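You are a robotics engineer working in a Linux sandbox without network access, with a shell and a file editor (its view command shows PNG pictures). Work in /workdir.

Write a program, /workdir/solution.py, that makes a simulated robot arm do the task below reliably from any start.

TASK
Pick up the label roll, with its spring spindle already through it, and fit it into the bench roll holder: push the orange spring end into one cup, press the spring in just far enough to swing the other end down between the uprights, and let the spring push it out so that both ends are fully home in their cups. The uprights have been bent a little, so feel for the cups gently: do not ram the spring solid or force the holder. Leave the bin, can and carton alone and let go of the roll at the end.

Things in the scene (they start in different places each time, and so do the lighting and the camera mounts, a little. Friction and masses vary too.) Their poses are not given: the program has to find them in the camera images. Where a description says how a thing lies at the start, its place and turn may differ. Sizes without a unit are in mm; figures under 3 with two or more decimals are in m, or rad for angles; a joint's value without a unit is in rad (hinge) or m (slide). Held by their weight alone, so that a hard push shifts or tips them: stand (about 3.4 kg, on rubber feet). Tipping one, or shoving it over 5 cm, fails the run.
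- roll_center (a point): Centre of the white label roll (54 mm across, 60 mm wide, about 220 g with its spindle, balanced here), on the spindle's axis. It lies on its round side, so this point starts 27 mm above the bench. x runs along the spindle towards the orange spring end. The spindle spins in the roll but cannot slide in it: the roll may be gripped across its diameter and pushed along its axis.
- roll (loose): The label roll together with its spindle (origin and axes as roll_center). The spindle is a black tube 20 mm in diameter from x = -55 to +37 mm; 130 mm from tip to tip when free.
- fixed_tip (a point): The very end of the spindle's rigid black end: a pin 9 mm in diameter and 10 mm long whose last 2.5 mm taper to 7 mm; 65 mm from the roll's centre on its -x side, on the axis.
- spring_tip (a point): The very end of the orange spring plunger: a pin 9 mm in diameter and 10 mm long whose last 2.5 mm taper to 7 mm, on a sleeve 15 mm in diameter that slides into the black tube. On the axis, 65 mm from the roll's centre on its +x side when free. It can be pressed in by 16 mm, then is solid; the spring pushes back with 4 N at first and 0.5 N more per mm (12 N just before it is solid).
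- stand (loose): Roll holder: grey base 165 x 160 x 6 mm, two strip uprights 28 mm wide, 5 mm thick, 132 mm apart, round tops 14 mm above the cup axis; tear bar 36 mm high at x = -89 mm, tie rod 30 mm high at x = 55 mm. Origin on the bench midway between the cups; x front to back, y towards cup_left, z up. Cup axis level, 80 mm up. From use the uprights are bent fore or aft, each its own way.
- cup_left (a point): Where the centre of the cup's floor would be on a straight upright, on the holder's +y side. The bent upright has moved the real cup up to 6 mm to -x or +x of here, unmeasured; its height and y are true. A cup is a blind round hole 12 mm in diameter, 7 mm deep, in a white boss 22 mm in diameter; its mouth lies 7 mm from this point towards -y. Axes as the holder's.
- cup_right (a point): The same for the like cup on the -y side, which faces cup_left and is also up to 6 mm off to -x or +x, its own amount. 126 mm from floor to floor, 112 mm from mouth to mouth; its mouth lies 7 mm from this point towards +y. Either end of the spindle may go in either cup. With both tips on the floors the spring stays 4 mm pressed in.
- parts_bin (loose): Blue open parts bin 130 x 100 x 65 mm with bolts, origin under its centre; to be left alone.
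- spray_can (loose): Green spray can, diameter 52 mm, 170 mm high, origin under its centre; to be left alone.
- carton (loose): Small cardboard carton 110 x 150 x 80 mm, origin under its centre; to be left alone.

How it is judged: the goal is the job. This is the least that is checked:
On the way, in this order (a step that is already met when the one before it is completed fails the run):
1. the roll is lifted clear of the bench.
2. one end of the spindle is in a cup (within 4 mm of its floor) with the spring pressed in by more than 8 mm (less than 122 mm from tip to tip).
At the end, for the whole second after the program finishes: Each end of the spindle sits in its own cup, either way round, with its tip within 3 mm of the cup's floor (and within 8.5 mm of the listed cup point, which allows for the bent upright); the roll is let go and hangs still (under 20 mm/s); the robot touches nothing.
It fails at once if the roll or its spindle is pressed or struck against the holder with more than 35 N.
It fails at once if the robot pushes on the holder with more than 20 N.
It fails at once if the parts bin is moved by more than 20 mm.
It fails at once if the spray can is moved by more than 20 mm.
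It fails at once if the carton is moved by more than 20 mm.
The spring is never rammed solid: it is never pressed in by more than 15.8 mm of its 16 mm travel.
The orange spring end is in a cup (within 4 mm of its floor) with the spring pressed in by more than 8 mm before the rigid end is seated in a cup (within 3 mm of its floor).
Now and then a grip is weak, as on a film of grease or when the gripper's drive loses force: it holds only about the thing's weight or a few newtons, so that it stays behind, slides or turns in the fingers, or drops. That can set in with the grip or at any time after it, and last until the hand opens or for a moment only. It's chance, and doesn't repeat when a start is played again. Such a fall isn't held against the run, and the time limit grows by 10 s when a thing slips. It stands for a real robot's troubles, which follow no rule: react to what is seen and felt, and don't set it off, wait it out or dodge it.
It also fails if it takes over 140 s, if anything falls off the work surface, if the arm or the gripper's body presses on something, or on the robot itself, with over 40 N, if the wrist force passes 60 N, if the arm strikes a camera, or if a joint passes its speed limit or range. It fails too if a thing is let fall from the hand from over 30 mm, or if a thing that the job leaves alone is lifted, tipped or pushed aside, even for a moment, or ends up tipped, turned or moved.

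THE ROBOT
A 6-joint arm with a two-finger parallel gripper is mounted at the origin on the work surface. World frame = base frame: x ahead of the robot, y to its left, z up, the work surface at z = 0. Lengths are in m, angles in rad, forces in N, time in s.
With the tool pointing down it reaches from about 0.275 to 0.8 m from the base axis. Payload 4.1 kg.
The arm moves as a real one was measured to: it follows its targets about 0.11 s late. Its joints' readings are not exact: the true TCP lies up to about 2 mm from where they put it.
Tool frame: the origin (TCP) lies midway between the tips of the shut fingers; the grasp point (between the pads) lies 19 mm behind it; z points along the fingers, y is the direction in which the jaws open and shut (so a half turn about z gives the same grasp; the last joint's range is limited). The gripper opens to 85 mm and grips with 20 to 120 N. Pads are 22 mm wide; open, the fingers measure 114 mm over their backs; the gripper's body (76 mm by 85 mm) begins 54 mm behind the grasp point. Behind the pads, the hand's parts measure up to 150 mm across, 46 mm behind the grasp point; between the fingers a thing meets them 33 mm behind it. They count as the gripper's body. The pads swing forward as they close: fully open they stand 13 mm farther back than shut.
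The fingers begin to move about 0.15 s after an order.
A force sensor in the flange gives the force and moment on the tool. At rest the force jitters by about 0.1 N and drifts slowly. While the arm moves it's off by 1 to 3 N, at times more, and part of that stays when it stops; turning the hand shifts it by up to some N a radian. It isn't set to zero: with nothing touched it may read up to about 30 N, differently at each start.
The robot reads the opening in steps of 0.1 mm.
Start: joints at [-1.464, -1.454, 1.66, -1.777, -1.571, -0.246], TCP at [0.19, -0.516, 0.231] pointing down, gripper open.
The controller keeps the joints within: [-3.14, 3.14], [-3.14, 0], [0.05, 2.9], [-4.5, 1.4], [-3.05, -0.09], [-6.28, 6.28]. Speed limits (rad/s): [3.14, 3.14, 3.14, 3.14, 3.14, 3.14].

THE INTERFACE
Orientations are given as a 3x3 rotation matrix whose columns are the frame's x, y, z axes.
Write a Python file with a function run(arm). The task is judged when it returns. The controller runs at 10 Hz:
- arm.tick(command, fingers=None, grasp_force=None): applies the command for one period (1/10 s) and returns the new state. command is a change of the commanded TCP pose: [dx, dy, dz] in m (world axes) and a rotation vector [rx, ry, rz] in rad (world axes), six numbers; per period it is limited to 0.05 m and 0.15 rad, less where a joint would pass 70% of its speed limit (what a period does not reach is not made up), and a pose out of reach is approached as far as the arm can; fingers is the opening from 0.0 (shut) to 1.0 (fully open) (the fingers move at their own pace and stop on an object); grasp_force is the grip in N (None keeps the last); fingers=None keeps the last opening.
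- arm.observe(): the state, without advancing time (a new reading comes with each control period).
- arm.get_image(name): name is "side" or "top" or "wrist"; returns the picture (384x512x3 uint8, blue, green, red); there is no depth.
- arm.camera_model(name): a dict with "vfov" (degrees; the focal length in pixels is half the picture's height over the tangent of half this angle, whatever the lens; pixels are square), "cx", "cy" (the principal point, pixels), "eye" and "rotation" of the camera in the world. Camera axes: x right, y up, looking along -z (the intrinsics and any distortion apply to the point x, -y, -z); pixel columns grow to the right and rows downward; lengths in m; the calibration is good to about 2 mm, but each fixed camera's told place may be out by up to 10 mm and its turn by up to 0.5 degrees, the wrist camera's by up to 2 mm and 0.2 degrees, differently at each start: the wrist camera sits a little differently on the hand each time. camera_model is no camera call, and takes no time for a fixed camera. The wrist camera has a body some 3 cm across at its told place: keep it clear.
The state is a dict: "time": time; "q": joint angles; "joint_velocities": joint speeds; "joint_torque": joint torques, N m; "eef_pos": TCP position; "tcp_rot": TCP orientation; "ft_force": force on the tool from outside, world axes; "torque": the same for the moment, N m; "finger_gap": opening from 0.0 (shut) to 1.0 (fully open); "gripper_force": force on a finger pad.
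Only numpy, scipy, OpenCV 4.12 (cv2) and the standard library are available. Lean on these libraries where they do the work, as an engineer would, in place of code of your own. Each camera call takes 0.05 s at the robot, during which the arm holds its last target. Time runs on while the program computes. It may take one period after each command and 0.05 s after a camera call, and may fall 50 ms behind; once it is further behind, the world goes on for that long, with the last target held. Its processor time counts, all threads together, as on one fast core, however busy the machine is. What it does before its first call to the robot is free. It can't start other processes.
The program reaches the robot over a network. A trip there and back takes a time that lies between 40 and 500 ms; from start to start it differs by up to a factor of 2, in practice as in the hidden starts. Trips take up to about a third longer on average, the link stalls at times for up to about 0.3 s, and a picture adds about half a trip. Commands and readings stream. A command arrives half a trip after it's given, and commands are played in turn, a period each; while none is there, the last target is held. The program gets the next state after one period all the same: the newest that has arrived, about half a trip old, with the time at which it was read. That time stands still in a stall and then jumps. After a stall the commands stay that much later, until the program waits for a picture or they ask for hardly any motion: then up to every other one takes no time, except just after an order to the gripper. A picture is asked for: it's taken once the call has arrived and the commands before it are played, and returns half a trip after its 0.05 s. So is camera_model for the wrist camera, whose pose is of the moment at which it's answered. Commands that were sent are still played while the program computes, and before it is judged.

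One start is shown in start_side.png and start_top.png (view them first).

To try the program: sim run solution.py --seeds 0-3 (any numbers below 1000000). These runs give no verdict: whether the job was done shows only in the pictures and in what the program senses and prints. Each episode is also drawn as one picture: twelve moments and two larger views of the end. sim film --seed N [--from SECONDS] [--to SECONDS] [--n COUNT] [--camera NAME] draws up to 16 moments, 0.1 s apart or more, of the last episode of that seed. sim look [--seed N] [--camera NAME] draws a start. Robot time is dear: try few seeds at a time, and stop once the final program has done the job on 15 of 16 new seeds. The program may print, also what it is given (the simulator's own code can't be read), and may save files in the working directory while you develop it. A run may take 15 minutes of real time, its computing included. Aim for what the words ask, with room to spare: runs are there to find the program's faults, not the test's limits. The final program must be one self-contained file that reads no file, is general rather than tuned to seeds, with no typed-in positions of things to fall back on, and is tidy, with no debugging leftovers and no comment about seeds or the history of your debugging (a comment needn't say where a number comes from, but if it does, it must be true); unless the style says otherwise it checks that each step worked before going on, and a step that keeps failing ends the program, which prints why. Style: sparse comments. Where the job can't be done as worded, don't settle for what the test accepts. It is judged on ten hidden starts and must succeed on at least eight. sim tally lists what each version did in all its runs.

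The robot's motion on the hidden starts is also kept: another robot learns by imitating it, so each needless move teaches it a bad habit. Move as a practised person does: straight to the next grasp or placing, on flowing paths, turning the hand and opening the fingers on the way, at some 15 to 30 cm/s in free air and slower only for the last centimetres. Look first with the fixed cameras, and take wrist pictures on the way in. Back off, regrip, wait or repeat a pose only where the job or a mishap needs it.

View /workdir/start_side.png

View /workdir/start_top.png

```bash
cd /workdir; ls -la; sim --help; sim run --help; sim look --help; sim film --help; nproc; python3 -V
```

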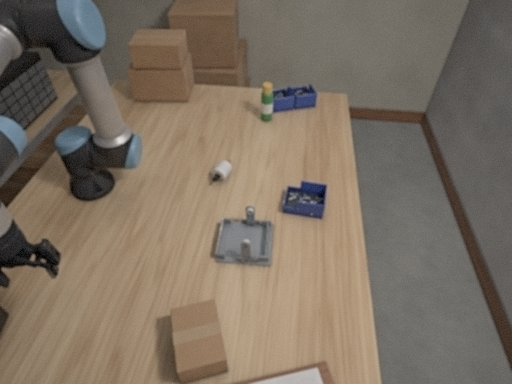

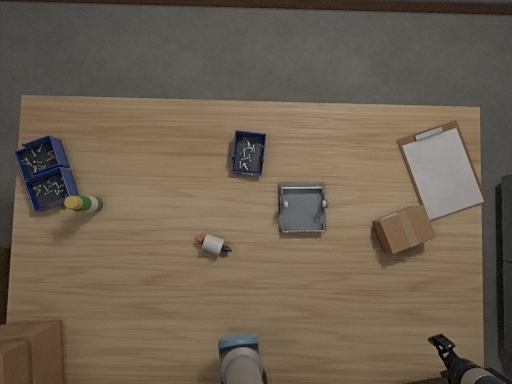

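```text
total 508
drwxr-xr-x  3 agent agent   4096 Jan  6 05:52 .
drwxr-xr-x 23 root  root    4096 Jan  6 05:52 ..
drwxr-xr-x  2 agent agent   4096 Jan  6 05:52 pics
-rw-r--r--  1 agent agent 265595 Jan  1  1970 start_side.png
-rw-r--r--  1 agent agent 239693 Jan  1  1970 start_top.png
usage: sim [-h] {run,look,film,tally} ...

positional arguments:
  {run,look,film,tally}

options:
  -h, --help            show this help message and exit
usage: sim run [-h] [--seeds SEEDS] [--film] program

positional arguments:
  program

options:
  -h, --help     show this help message and exit
  --seeds SEEDS
  --film
usage: sim look [-h] [--seed SEED] [--camera CAMERA]

options:
  -h, --help       show this help message and exit
  --seed SEED
  --camera CAMERA
usage: sim film [-h] [--seed SEED] [--from START] [--to STOP] [--n N]
                [--camera CAMERA]

options:
  -h, --help       show this help message and exit
  --seed SEED
  --from START
  --to STOP
  --n N
  --camera CAMERA
4
Python 3.13.15
```

```bash
cd /workdir; ls pics; for s in 0 1 2 3 4 5; do sim look --seed $s; done; sim look --seed 0 --camera wrist; ls pics; python3 -c "import cv2,scipy,numpy;print(cv2.__version__,scipy.__version__,numpy.__version__)"; pip list 2>/dev/null
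```

```text
picture: /workdir/pics/look_1.png
picture: /workdir/pics/look_2.png
picture: /workdir/pics/look_3.png
picture: /workdir/pics/look_4.png
picture: /workdir/pics/look_5.png
picture: /workdir/pics/look_6.png
picture: /workdir/pics/look_7.png
look_1.png
look_2.png
look_3.png
look_4.png
look_5.png
look_6.png
look_7.png
4.12.0 1.16.1 2.3.5
```

View /workdir/pics/look_1.png

View /workdir/pics/look_7.png

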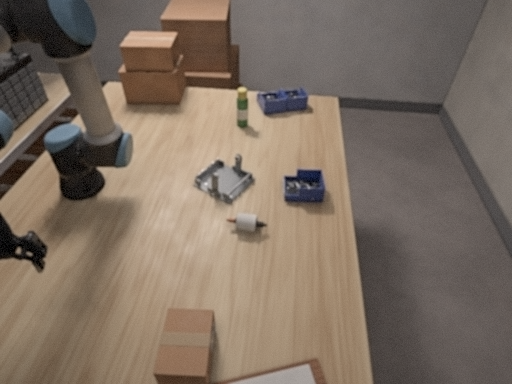

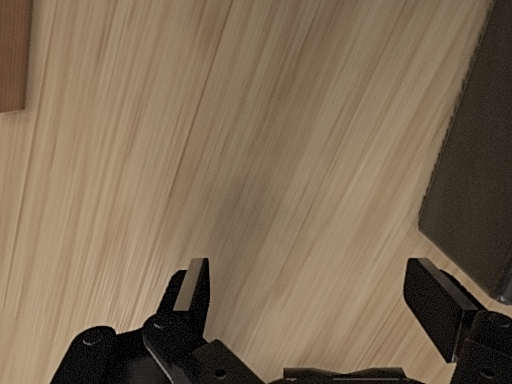

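```bash
cd /workdir; for s in 0 1 2 3 4 5 6 7 8 9 10 11; do sim look --seed $s --camera top; done >/dev/null; python3 -c "
import cv2,numpy as np
im=[cv2.imread(f'pics/look_{i}.png') for i in range(8,20)]
cv2.imwrite('m.png',np.vstack([np.hstack(im[i*3:i*3+3]) for i in range(4)]))"
mkdir -p d
cat > p0.py <<'E'
import numpy as np, cv2, pickle, time
def run(arm):
    s=arm.observe(); print(s)
    for n in ['top','side','wrist']:
        print(n,arm.camera_model(n)); print(arm.observe()['time'])
    for n in ['top','side','wrist']:
        im=arm.get_image(n); print(arm.observe()['time'])
    for i in range(10):
        s=arm.tick([0,0,0.005,0,0,0]); print(s['time'],s['eef_pos'],s['ft_force'])
    for i in range(10):
        s=arm.tick([0,0,0.0,0,0,0]); print(s['time'],s['eef_pos'],s['ft_force'])
    print([a for a in dir(arm) if not a.startswith('_')])
E
sim run p0.py --seeds 0
```

View /workdir/m.png

```text
seed 0: ran (5.03 s)
  peaks (forces smoothed over 0.04 s; joint_speed as a share of its limit): {'wrist_N': 0.48, 'joint_speed': 0.04}
  printed:
    {'time': 0.0, 'q': array([-1.464108, -1.4535  ,  1.660008, -1.777296, -1.5708  , -0.24612 ]), 'joint_velocities': array([ 0.0015078 , -0.000153  , -0.00166738, -0.00181052, -0.00113812,
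           -0.00037998]), 'joint_torque': array([ 8.18126023e-03, -2.79069330e+01, -2.26719001e+01, -2.51802899e+00,
            2.70081768e-03,  4.02371334e-03]), 'eef_pos': array([ 0.19003735, -0.5161037 ,  0.23130186]), 'tcp_rot': array([[ 3.45534517e-01, -9.38406041e-01, -4.53900746e-06],
           [-9.38406041e-01, -3.45534517e-01,  7.88830529e-06],
           [-8.97081708e-06,  1.53375025e-06, -1.00000000e+00]]), 'ft_force': array([  9.70169881,  18.57478367, -31.10817624]), 'torque': array([ 0.60119276, -0.0302818 ,  0.17055105]), 'gripper_force': 0.0, 'finger_gap': 1.0004683840749415}
    top {'vfov': 56.546163952374954, 'cx': 254.4064952590575, 'cy': 194.80060587715178, 'eye': array([ 0.52661393, -0.03893397,  1.2151847 ]), 'rotation': array([[-0.01019638,  0.99744806, -0.07066403],
           [-0.99994639, -0.01004332,  0.00252093],
           [ 0.0018048 ,  0.07068594,  0.99749699]])}
    0.0
    side {'vfov': 57.197406180130976, 'cx': 249.96267325067683, 'cy': 193.00582735051563, 'eye': array([ 0.70064526, -0.86526239,  0.84978229]), 'rotation': array([[ 0.99278334, -0.08466795,  0.08492686],
           [ 0.1198527 ,  0.67649281, -0.72663114],
           [ 0.00406995,  0.731566  ,  0.68175847]])}
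    0.0
    wrist {'vfov': 59.319997994765245, 'cx': 255.74375346801182, 'cy': 191.16595323053005, 'eye': array([ 0.23753044, -0.58458389,  0.37368578]), 'rotation': array([[-9.38486539e-01,  3.27866711e-01,  1.08380976e-01],
           [-3.45314763e-01, -8.91838238e-01, -2.92202450e-01],
           [ 8.54842972e-04, -3.11653617e-01,  9.50195397e-01]])}
    0.1333
    0.575
    1.025
    1.4667
    1.5667 [ 0.19004107 -0.51610757  0.23130766] [  9.7476361   18.4597515  -31.10365652]
    1.6583 [ 0.19003781 -0.51610792  0.23130766] [  9.86617769  18.55363689 -31.0044534 ]
    1.7583 [ 0.19005331 -0.51610167  0.23131567] [  9.84582929  18.34033249 -31.25757409]
    1.8667 [ 0.19002292 -0.51602906  0.23365874] [  9.8340161   18.83571581 -31.83621631]
    1.9667 [ 0.19003659 -0.51609656  0.23827207] [ 10.14175447  18.76806119 -31.85497105]
    2.0583 [ 0.19004483 -0.51611337  0.24282414] [  9.59478376  18.77852846 -31.91159443]
    2.1583 [ 0.19003957 -0.51612441  0.24782191] [  9.26005831  19.1256962  -32.22269083]
    2.2667 [ 0.19004346 -0.51612989  0.25325204] [  8.90961589  18.86758078 -31.20912616]
    2.3583 [ 0.19004588 -0.51612317  0.25782759] [  9.25750221  18.88709113 -32.42394092]
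    2.4667 [ 0.1900491  -0.51612249  0.26323728] [  9.64731161  19.03603255 -31.6441031 ]
    2.5583 [ 0.19003947 -0.51612344  0.26782314] [  9.68763617  18.73616528 -31.29153929]
    2.6583 [ 0.19003358 -0.51612855  0.27283391] [  9.5748005   18.77133776 -31.70069667]
    2.7583 [ 0.19004926 -0.51612392  0.27780974] [ 10.01887382  19.28923146 -32.09759902]
    2.8583 [ 0.19005316 -0.5161912   0.2807969 ] [  9.28215647  18.51322609 -31.18994765]
    2.9583 [ 0.19003983 -0.51612679  0.28124598] [  9.76673132  18.82037717 -31.59174533]
    3.0667 [ 0.19004724 -0.51610505  0.28130031] [  9.76551621  18.71529618 -31.68443398]
    3.1667 [ 0.1900472  -0.51610469  0.28131146] [  9.63185311  18.81355932 -32.00009986]
    3.2583 [ 0.1900437  -0.51610282  0.28129917] [  9.87306014  18.86483699 -31.74355457]
    3.3583 [ 0.19004444 -0.51610971  0.28130626] [  9.79079624  18.70475802 -31.81094873]
    3.4583 [ 0.19004042 -0.51610149  0.28129797] [  9.80863105  18.84369443 -31.56412147]
    ['Unreachable', 'camera_model', 'get_image', 'observe', 'tick']
seed 0 drawn, picture: /workdir/pics/film_1_0.png
1 run
```

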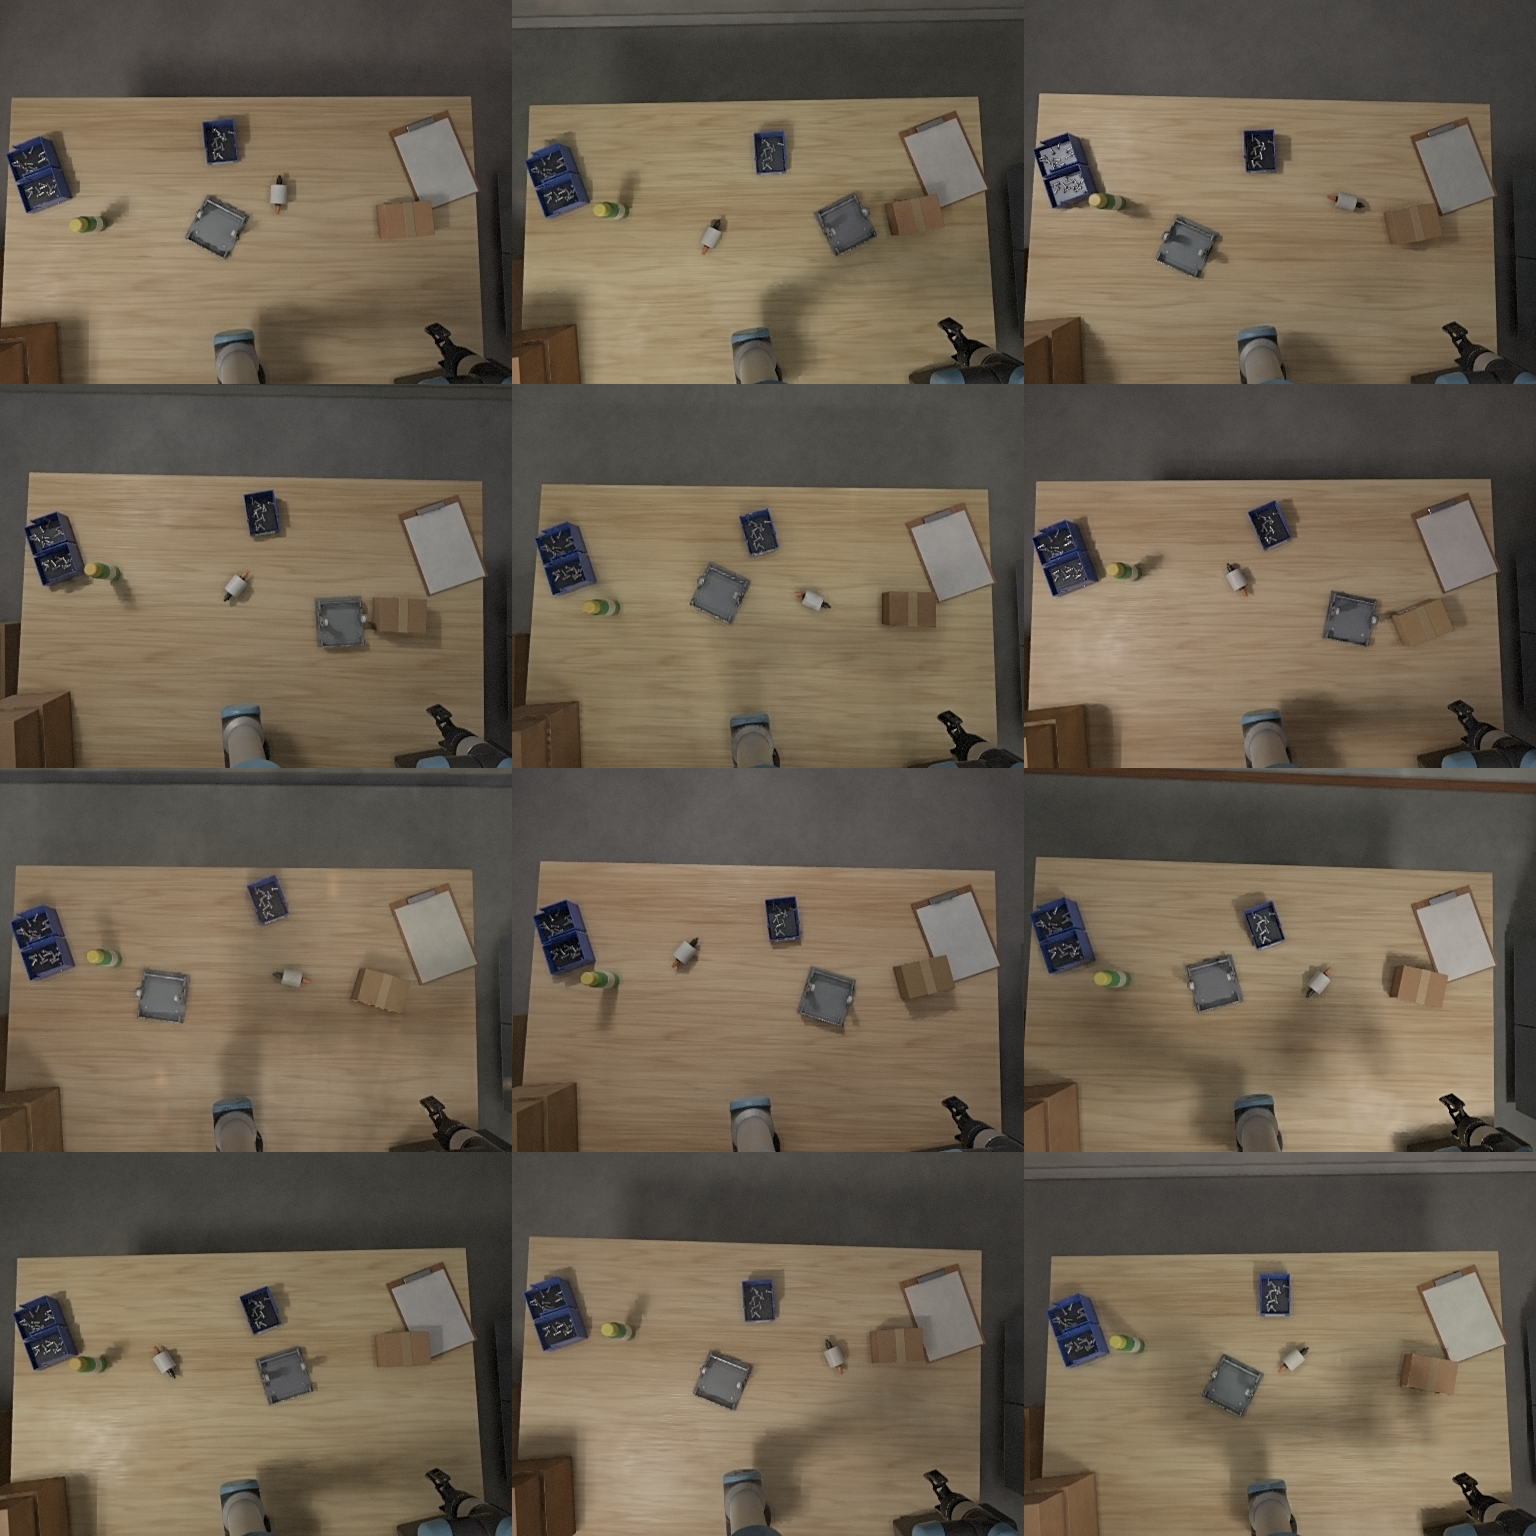

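```bash
cd /workdir; cat > t1.py <<'E'
import cv2,numpy as np
rows=[]
for i in [8,10,13,14]:
    im=cv2.imread(f'pics/look_{i}.png')[110:290,110:400]
    f=cv2.GaussianBlur(im.astype(np.float32),(0,0),0.8)
    w=(f[...,2]-f[...,0])/(f[...,2]+f[...,0]+10)
    print(np.median(w),np.percentile(w,[1,5,99.9]))
    v=cv2.cvtColor(np.clip(w*400+80,0,255).astype(np.uint8),cv2.COLOR_GRAY2BGR)
    rows.append(cv2.resize(np.hstack([im,v]),None,fx=2.5,fy=2.5,interpolation=cv2.INTER_CUBIC))
cv2.imwrite('m.png',np.vstack(rows))
E
python3 t1.py
```

View /workdir/m.png

```text
0.17828022 [-0.10385956 -0.00450551  0.30243028]
0.18242127 [-0.07395785 -0.00579772  0.31370695]
0.17846952 [-0.0912572  -0.00812096  0.2908125 ]
0.18646915 [-0.00900446  0.02322238  0.29178454]
```

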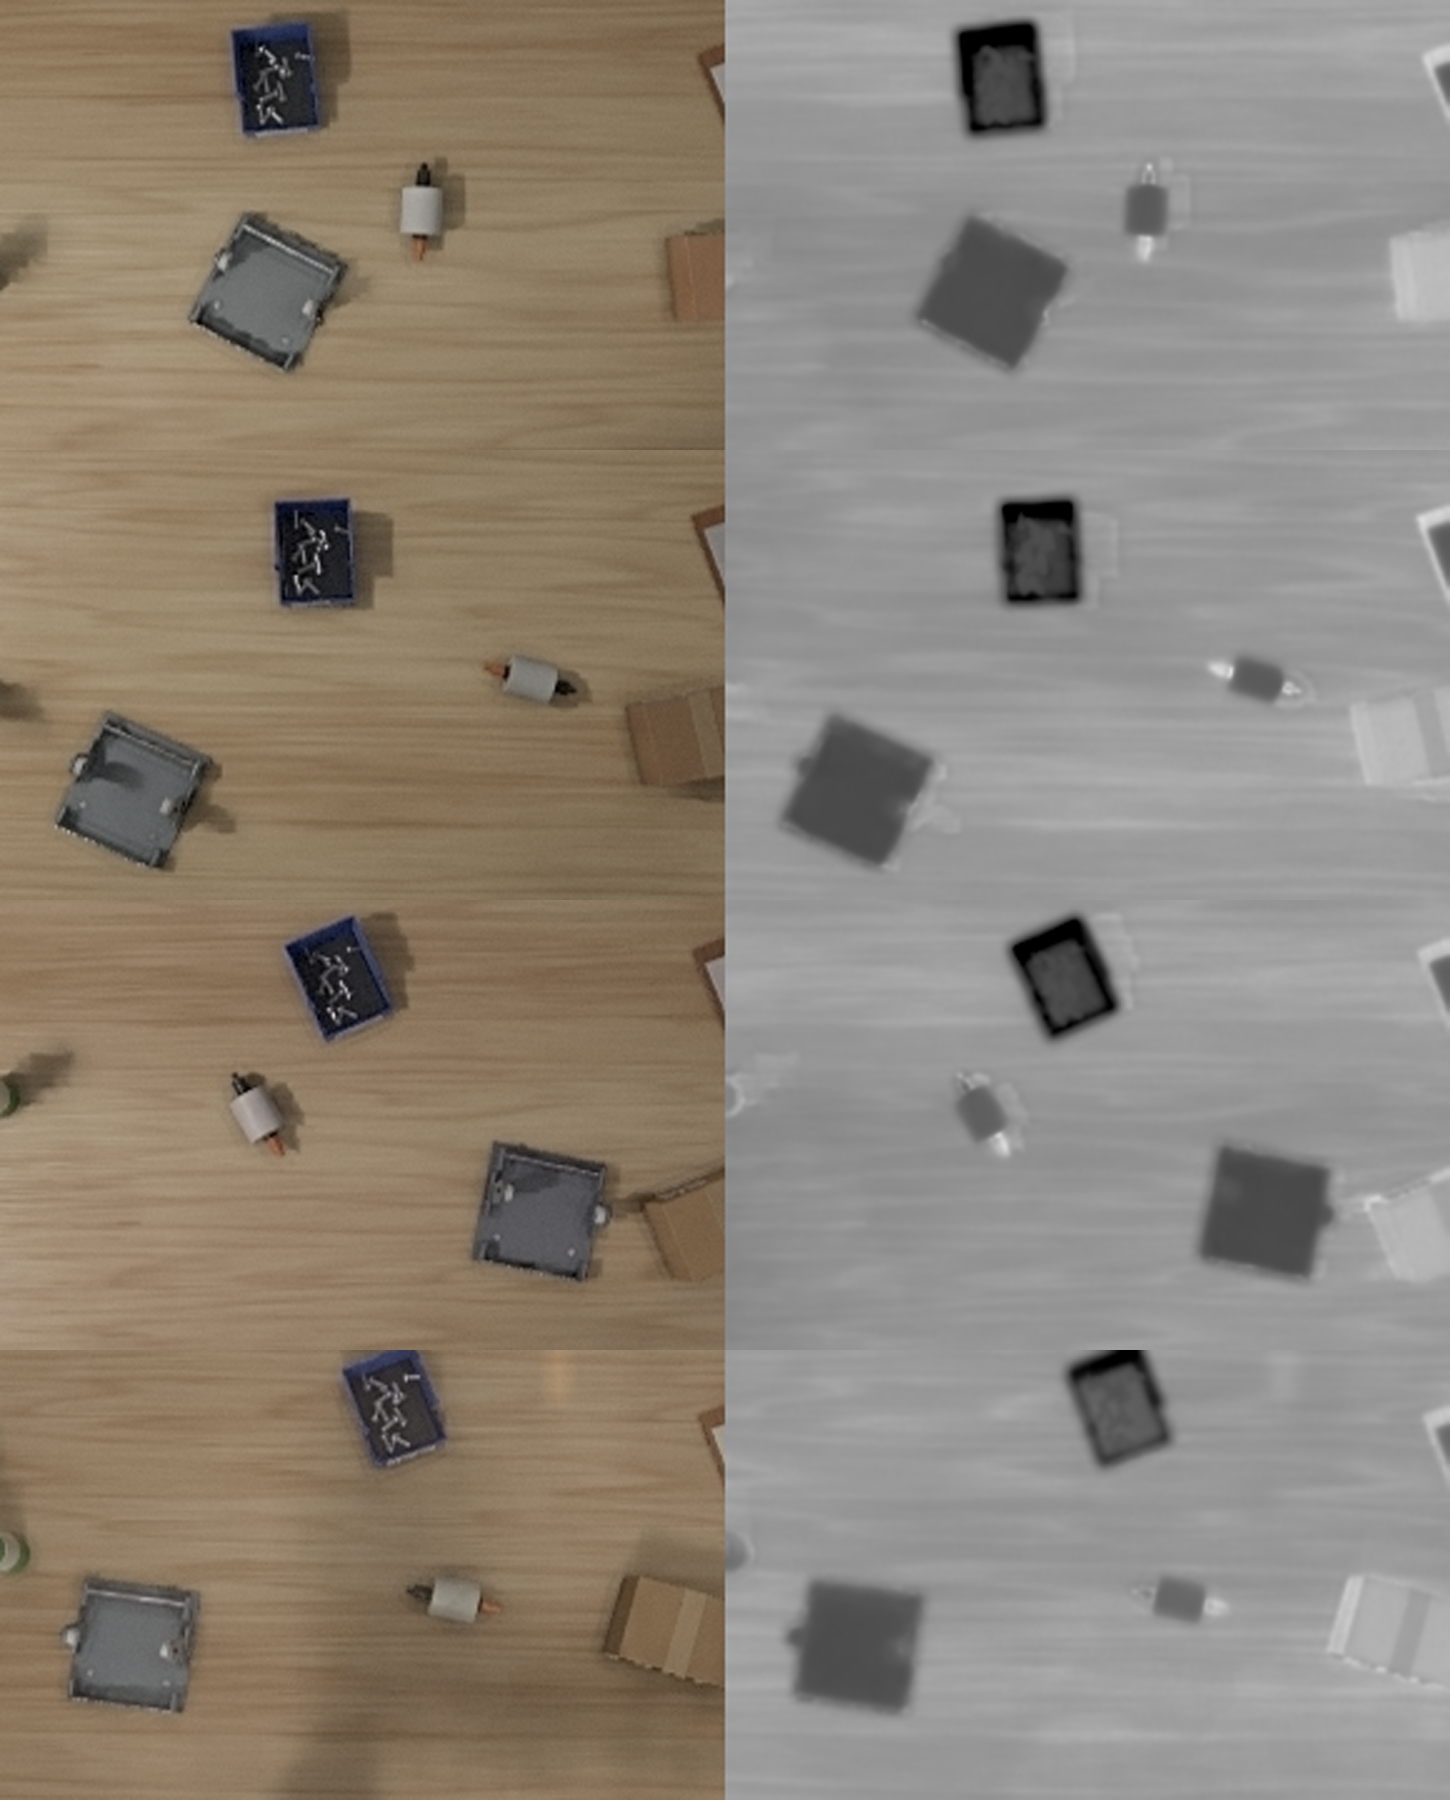

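```bash
cd /workdir; cat > base.py <<'E'
import numpy as np, cv2, pickle
from scipy.spatial.transform import Rotation as Rot
from scipy import ndimage, optimize

def wrap(a): return (a+np.pi)%(2*np.pi)-np.pi
def frame(yaw,pitch=0.):
    return Rot.from_euler('ZY',[yaw,pitch]).as_matrix()
DOWN=np.diag([1.,-1,-1])
class View:
    def __init__(s,img,m,eye=None,rot=None):
        s.img=img; s.f=192/np.tan(np.radians(m['vfov'])/2); s.c=np.array([m['cx'],m['cy']])
        s.eye=m['eye'] if eye is None else eye
        s.rot=(m['rotation'] if rot is None else rot)@DOWN
    def project(s,p):
        q=(p-s.eye)@s.rot
        return s.c+s.f*q[...,:2]/q[...,2:]
    def plan(s,x0,y0,nx,ny,step,z):
        x,y=np.meshgrid(x0+step*np.arange(nx),y0+step*np.arange(ny))
        uv=s.project(np.dstack([x,y,np.full_like(x,z)])).astype(np.float32)
        return cv2.remap(s.img,uv[...,0],uv[...,1],cv2.INTER_LINEAR).astype(np.float32)
def warmth(f): return (f[...,2]-f[...,0])/(f[...,2]+f[...,0]+10)
def coarse(v):
    o=np.array([.24,-.5]); st=.002
    f=v.plan(*o,300,500,st,.015); w=warmth(cv2.GaussianBlur(f,(0,0),1)); w0=np.median(w)
    lab,n=ndimage.label(w<w0-.09)
    H=None
    for i in range(1,n+1):
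        pts=np.argwhere(lab==i)[:,::-1]
        if not .02<len(pts)*st*st<.038: continue
        m=cv2.morphologyEx((lab==i).astype(np.uint8),cv2.MORPH_OPEN,cv2.getStructuringElement(2,(21,21)))
        c,sz,a=cv2.minAreaRect(cv2.findNonZero(m))
        H=(*(o+st*np.array(c)),np.radians((a+45)%90-45)); print('holder',H,sz)
    f=v.plan(*o,300,500,st,.035); w=warmth(cv2.GaussianBlur(f,(0,0),1)); g=f.mean(2)
    lab,n=ndimage.label((w<w0-.08)&(g>.8*np.median(g)))
    best=(0,)
    for i in range(1,n+1):
        pts=np.argwhere(lab==i)[:,::-1]
        if not .002<len(pts)*st*st<.005: continue
        c=pts.mean(0); a=np.radians(np.arange(0,360,2.)); d=np.stack([np.cos(a),np.sin(a)],1)
        r=np.linspace(.04,.056,6)/st
        red=(f[...,2]-f[...,1])/(f[...,2]+f[...,1]+10)
        S=lambda im,sg: ndimage.map_coordinates(im,(c+sg*r[:,None,None]*d).T[::-1],order=1).mean(1)
        sc=(S(red,1)-np.median(red))*5+1-S(g,-1)/np.median(g)
        k=sc.argmax(); print('roll',o+st*c,sc[k],a[k])
        if sc[k]>best[0]: best=(sc[k],*(o+st*c),a[k])
    return H,best[1:]
class Hand:
    def __init__(s,arm):
        s.arm=arm; s.s=arm.observe(); R=s.s['tcp_rot']
        s.pose=np.r_[s.s['eef_pos'],np.arctan2(R[1,0],R[0,0]),0]
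        s.m=arm.camera_model('wrist'); s.ce=R.T@(s.m['eye']-s.s['eef_pos']); s.cr=R.T@s.m['rotation']; s.log=[]; s.pics=[]
    def step(s,pose,**k):
        r=Rot.from_matrix(frame(*pose[3:])@frame(*s.pose[3:]).T).as_rotvec()
        s.s=s.arm.tick(np.r_[pose[:3]-s.pose[:3],r],**k); s.pose=np.array(pose,float); s.log.append((s.pose,s.s))
    def go(s,t,v=.2,**k):
        a=s.pose.copy(); t=np.array(t,float); d=t-a
        n=int(max(4,np.linalg.norm(d[:3])/v*15,abs(d[3:]).max()/.13*1.5))+1
        for i in range(1,n+1):
            u=i/n; s.step(a+d*u*u*(3-2*u),**k)
    def wait(s,n,**k):
        for i in range(n): s.step(s.pose,**k)
    def pic(s,name):
        im=s.arm.get_image('wrist'); st=s.arm.observe(); m=s.arm.camera_model('wrist')
        s.pics.append(dict(name=name,img=im,st=st,m=m,pose=s.pose.copy(),ce=s.ce,cr=s.cr))
E
cat base.py > p1.py; cat >> p1.py <<'E'
def run(arm):
    top=View(arm.get_image('top'),arm.camera_model('top')); h=Hand(arm)
    H,r=coarse(top)
    yaw=h.pose[3]+wrap(r[2]-h.pose[3]); d=np.array([np.cos(yaw),np.sin(yaw)])
    h.go([*(r[:2]-.02*d),.13,yaw,0]); h.wait(2); h.pic('roll')
    h.go([*r[:2],.011,yaw,0]); h.wait(2); h.pic('low')
    h.wait(12,fingers=0,grasp_force=80); h.pic('grip')
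    y2=H[2]+np.pi/2; y2=yaw+wrap(2*(y2-yaw))/2; d=np.array([np.cos(y2),np.sin(y2)]); c=np.array(H[:2])
    h.go([*r[:2],.15,yaw,0]); h.wait(5)
    h.go([*(c-.11*d),.17,y2,0]); h.wait(2); h.pic('far')
    h.go([*(c-.14*d),.13,y2,0]); h.wait(2); h.pic('B')
    h.go([*(c-.09*d),.17,y2,.24]); h.wait(2); h.pic('fart')
    h.go([*(c-.03*d),.12,y2,.24]); h.wait(2); h.pic('near')
    pickle.dump(dict(pics=h.pics,log=h.log,H=H,r=r,top=(top.img,arm.camera_model('top'))),open('d/a_%d.pk'%(1000*H[0]),'wb'))
E
sim run p1.py --seeds 0-2; ls d
cat > show.py <<'E'
import pickle,sys,cv2,numpy as np
D=pickle.load(open(sys.argv[1],'rb')); im=[p['img'] for p in D['pics']]
while len(im)%3: im.append(im[0]*0)
cv2.imwrite('m.png',np.vstack([np.hstack(im[i:i+3]) for i in range(0,len(im),3)]))
E
python3 show.py d/$(ls d|head -1)
```

View /workdir/m.png

```text
seed 0: ran (20.67 s, 0.08 s of it while the program computed)
  peaks (forces smoothed over 0.04 s; joint_speed as a share of its limit): {'wrist_N': 9.51, 'joint_speed': 0.32}
  printed:
    holder (np.float64(0.5063839416503906), np.float64(0.08742944335937497), np.float64(-0.48447793787044363)) (80.15497589111328, 80.9001693725586)
    roll [ 0.61310479 -0.11871151] 1.1152716 3.141592653589793
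seed 1: ran (25.82 s, 0.06 s of it while the program computed)
  peaks (forces smoothed over 0.04 s; joint_speed as a share of its limit): {'wrist_N': 20.37, 'joint_speed': 0.36}
  printed:
    holder (np.float64(0.49637603759765625), np.float64(-0.2940438537597656), np.float64(0.45066135137521285)) (81.62411499023438, 81.97256469726562)
    roll [0.46265223 0.1654912 ] 1.2986122 2.7576202181510405
seed 2: ran (24.72 s, 0.07 s of it while the program computed)
  peaks (forces smoothed over 0.04 s; joint_speed as a share of its limit): {'wrist_N': 8.67, 'joint_speed': 0.25}
  printed:
    holder (np.float64(0.43490965270996096), np.float64(0.2714228515625), np.float64(-0.40024062127361054)) (82.35572814941406, 83.66633605957031)
    roll [ 0.59289791 -0.27377487] 1.3192744 1.2915436464758039
seed 0 drawn, picture: /workdir/pics/film_4_0.png
seed 1 drawn, picture: /workdir/pics/film_4_1.png
seed 2 drawn, picture: /workdir/pics/film_4_2.png
3 run
a_434.pk
a_496.pk
a_506.pk
```

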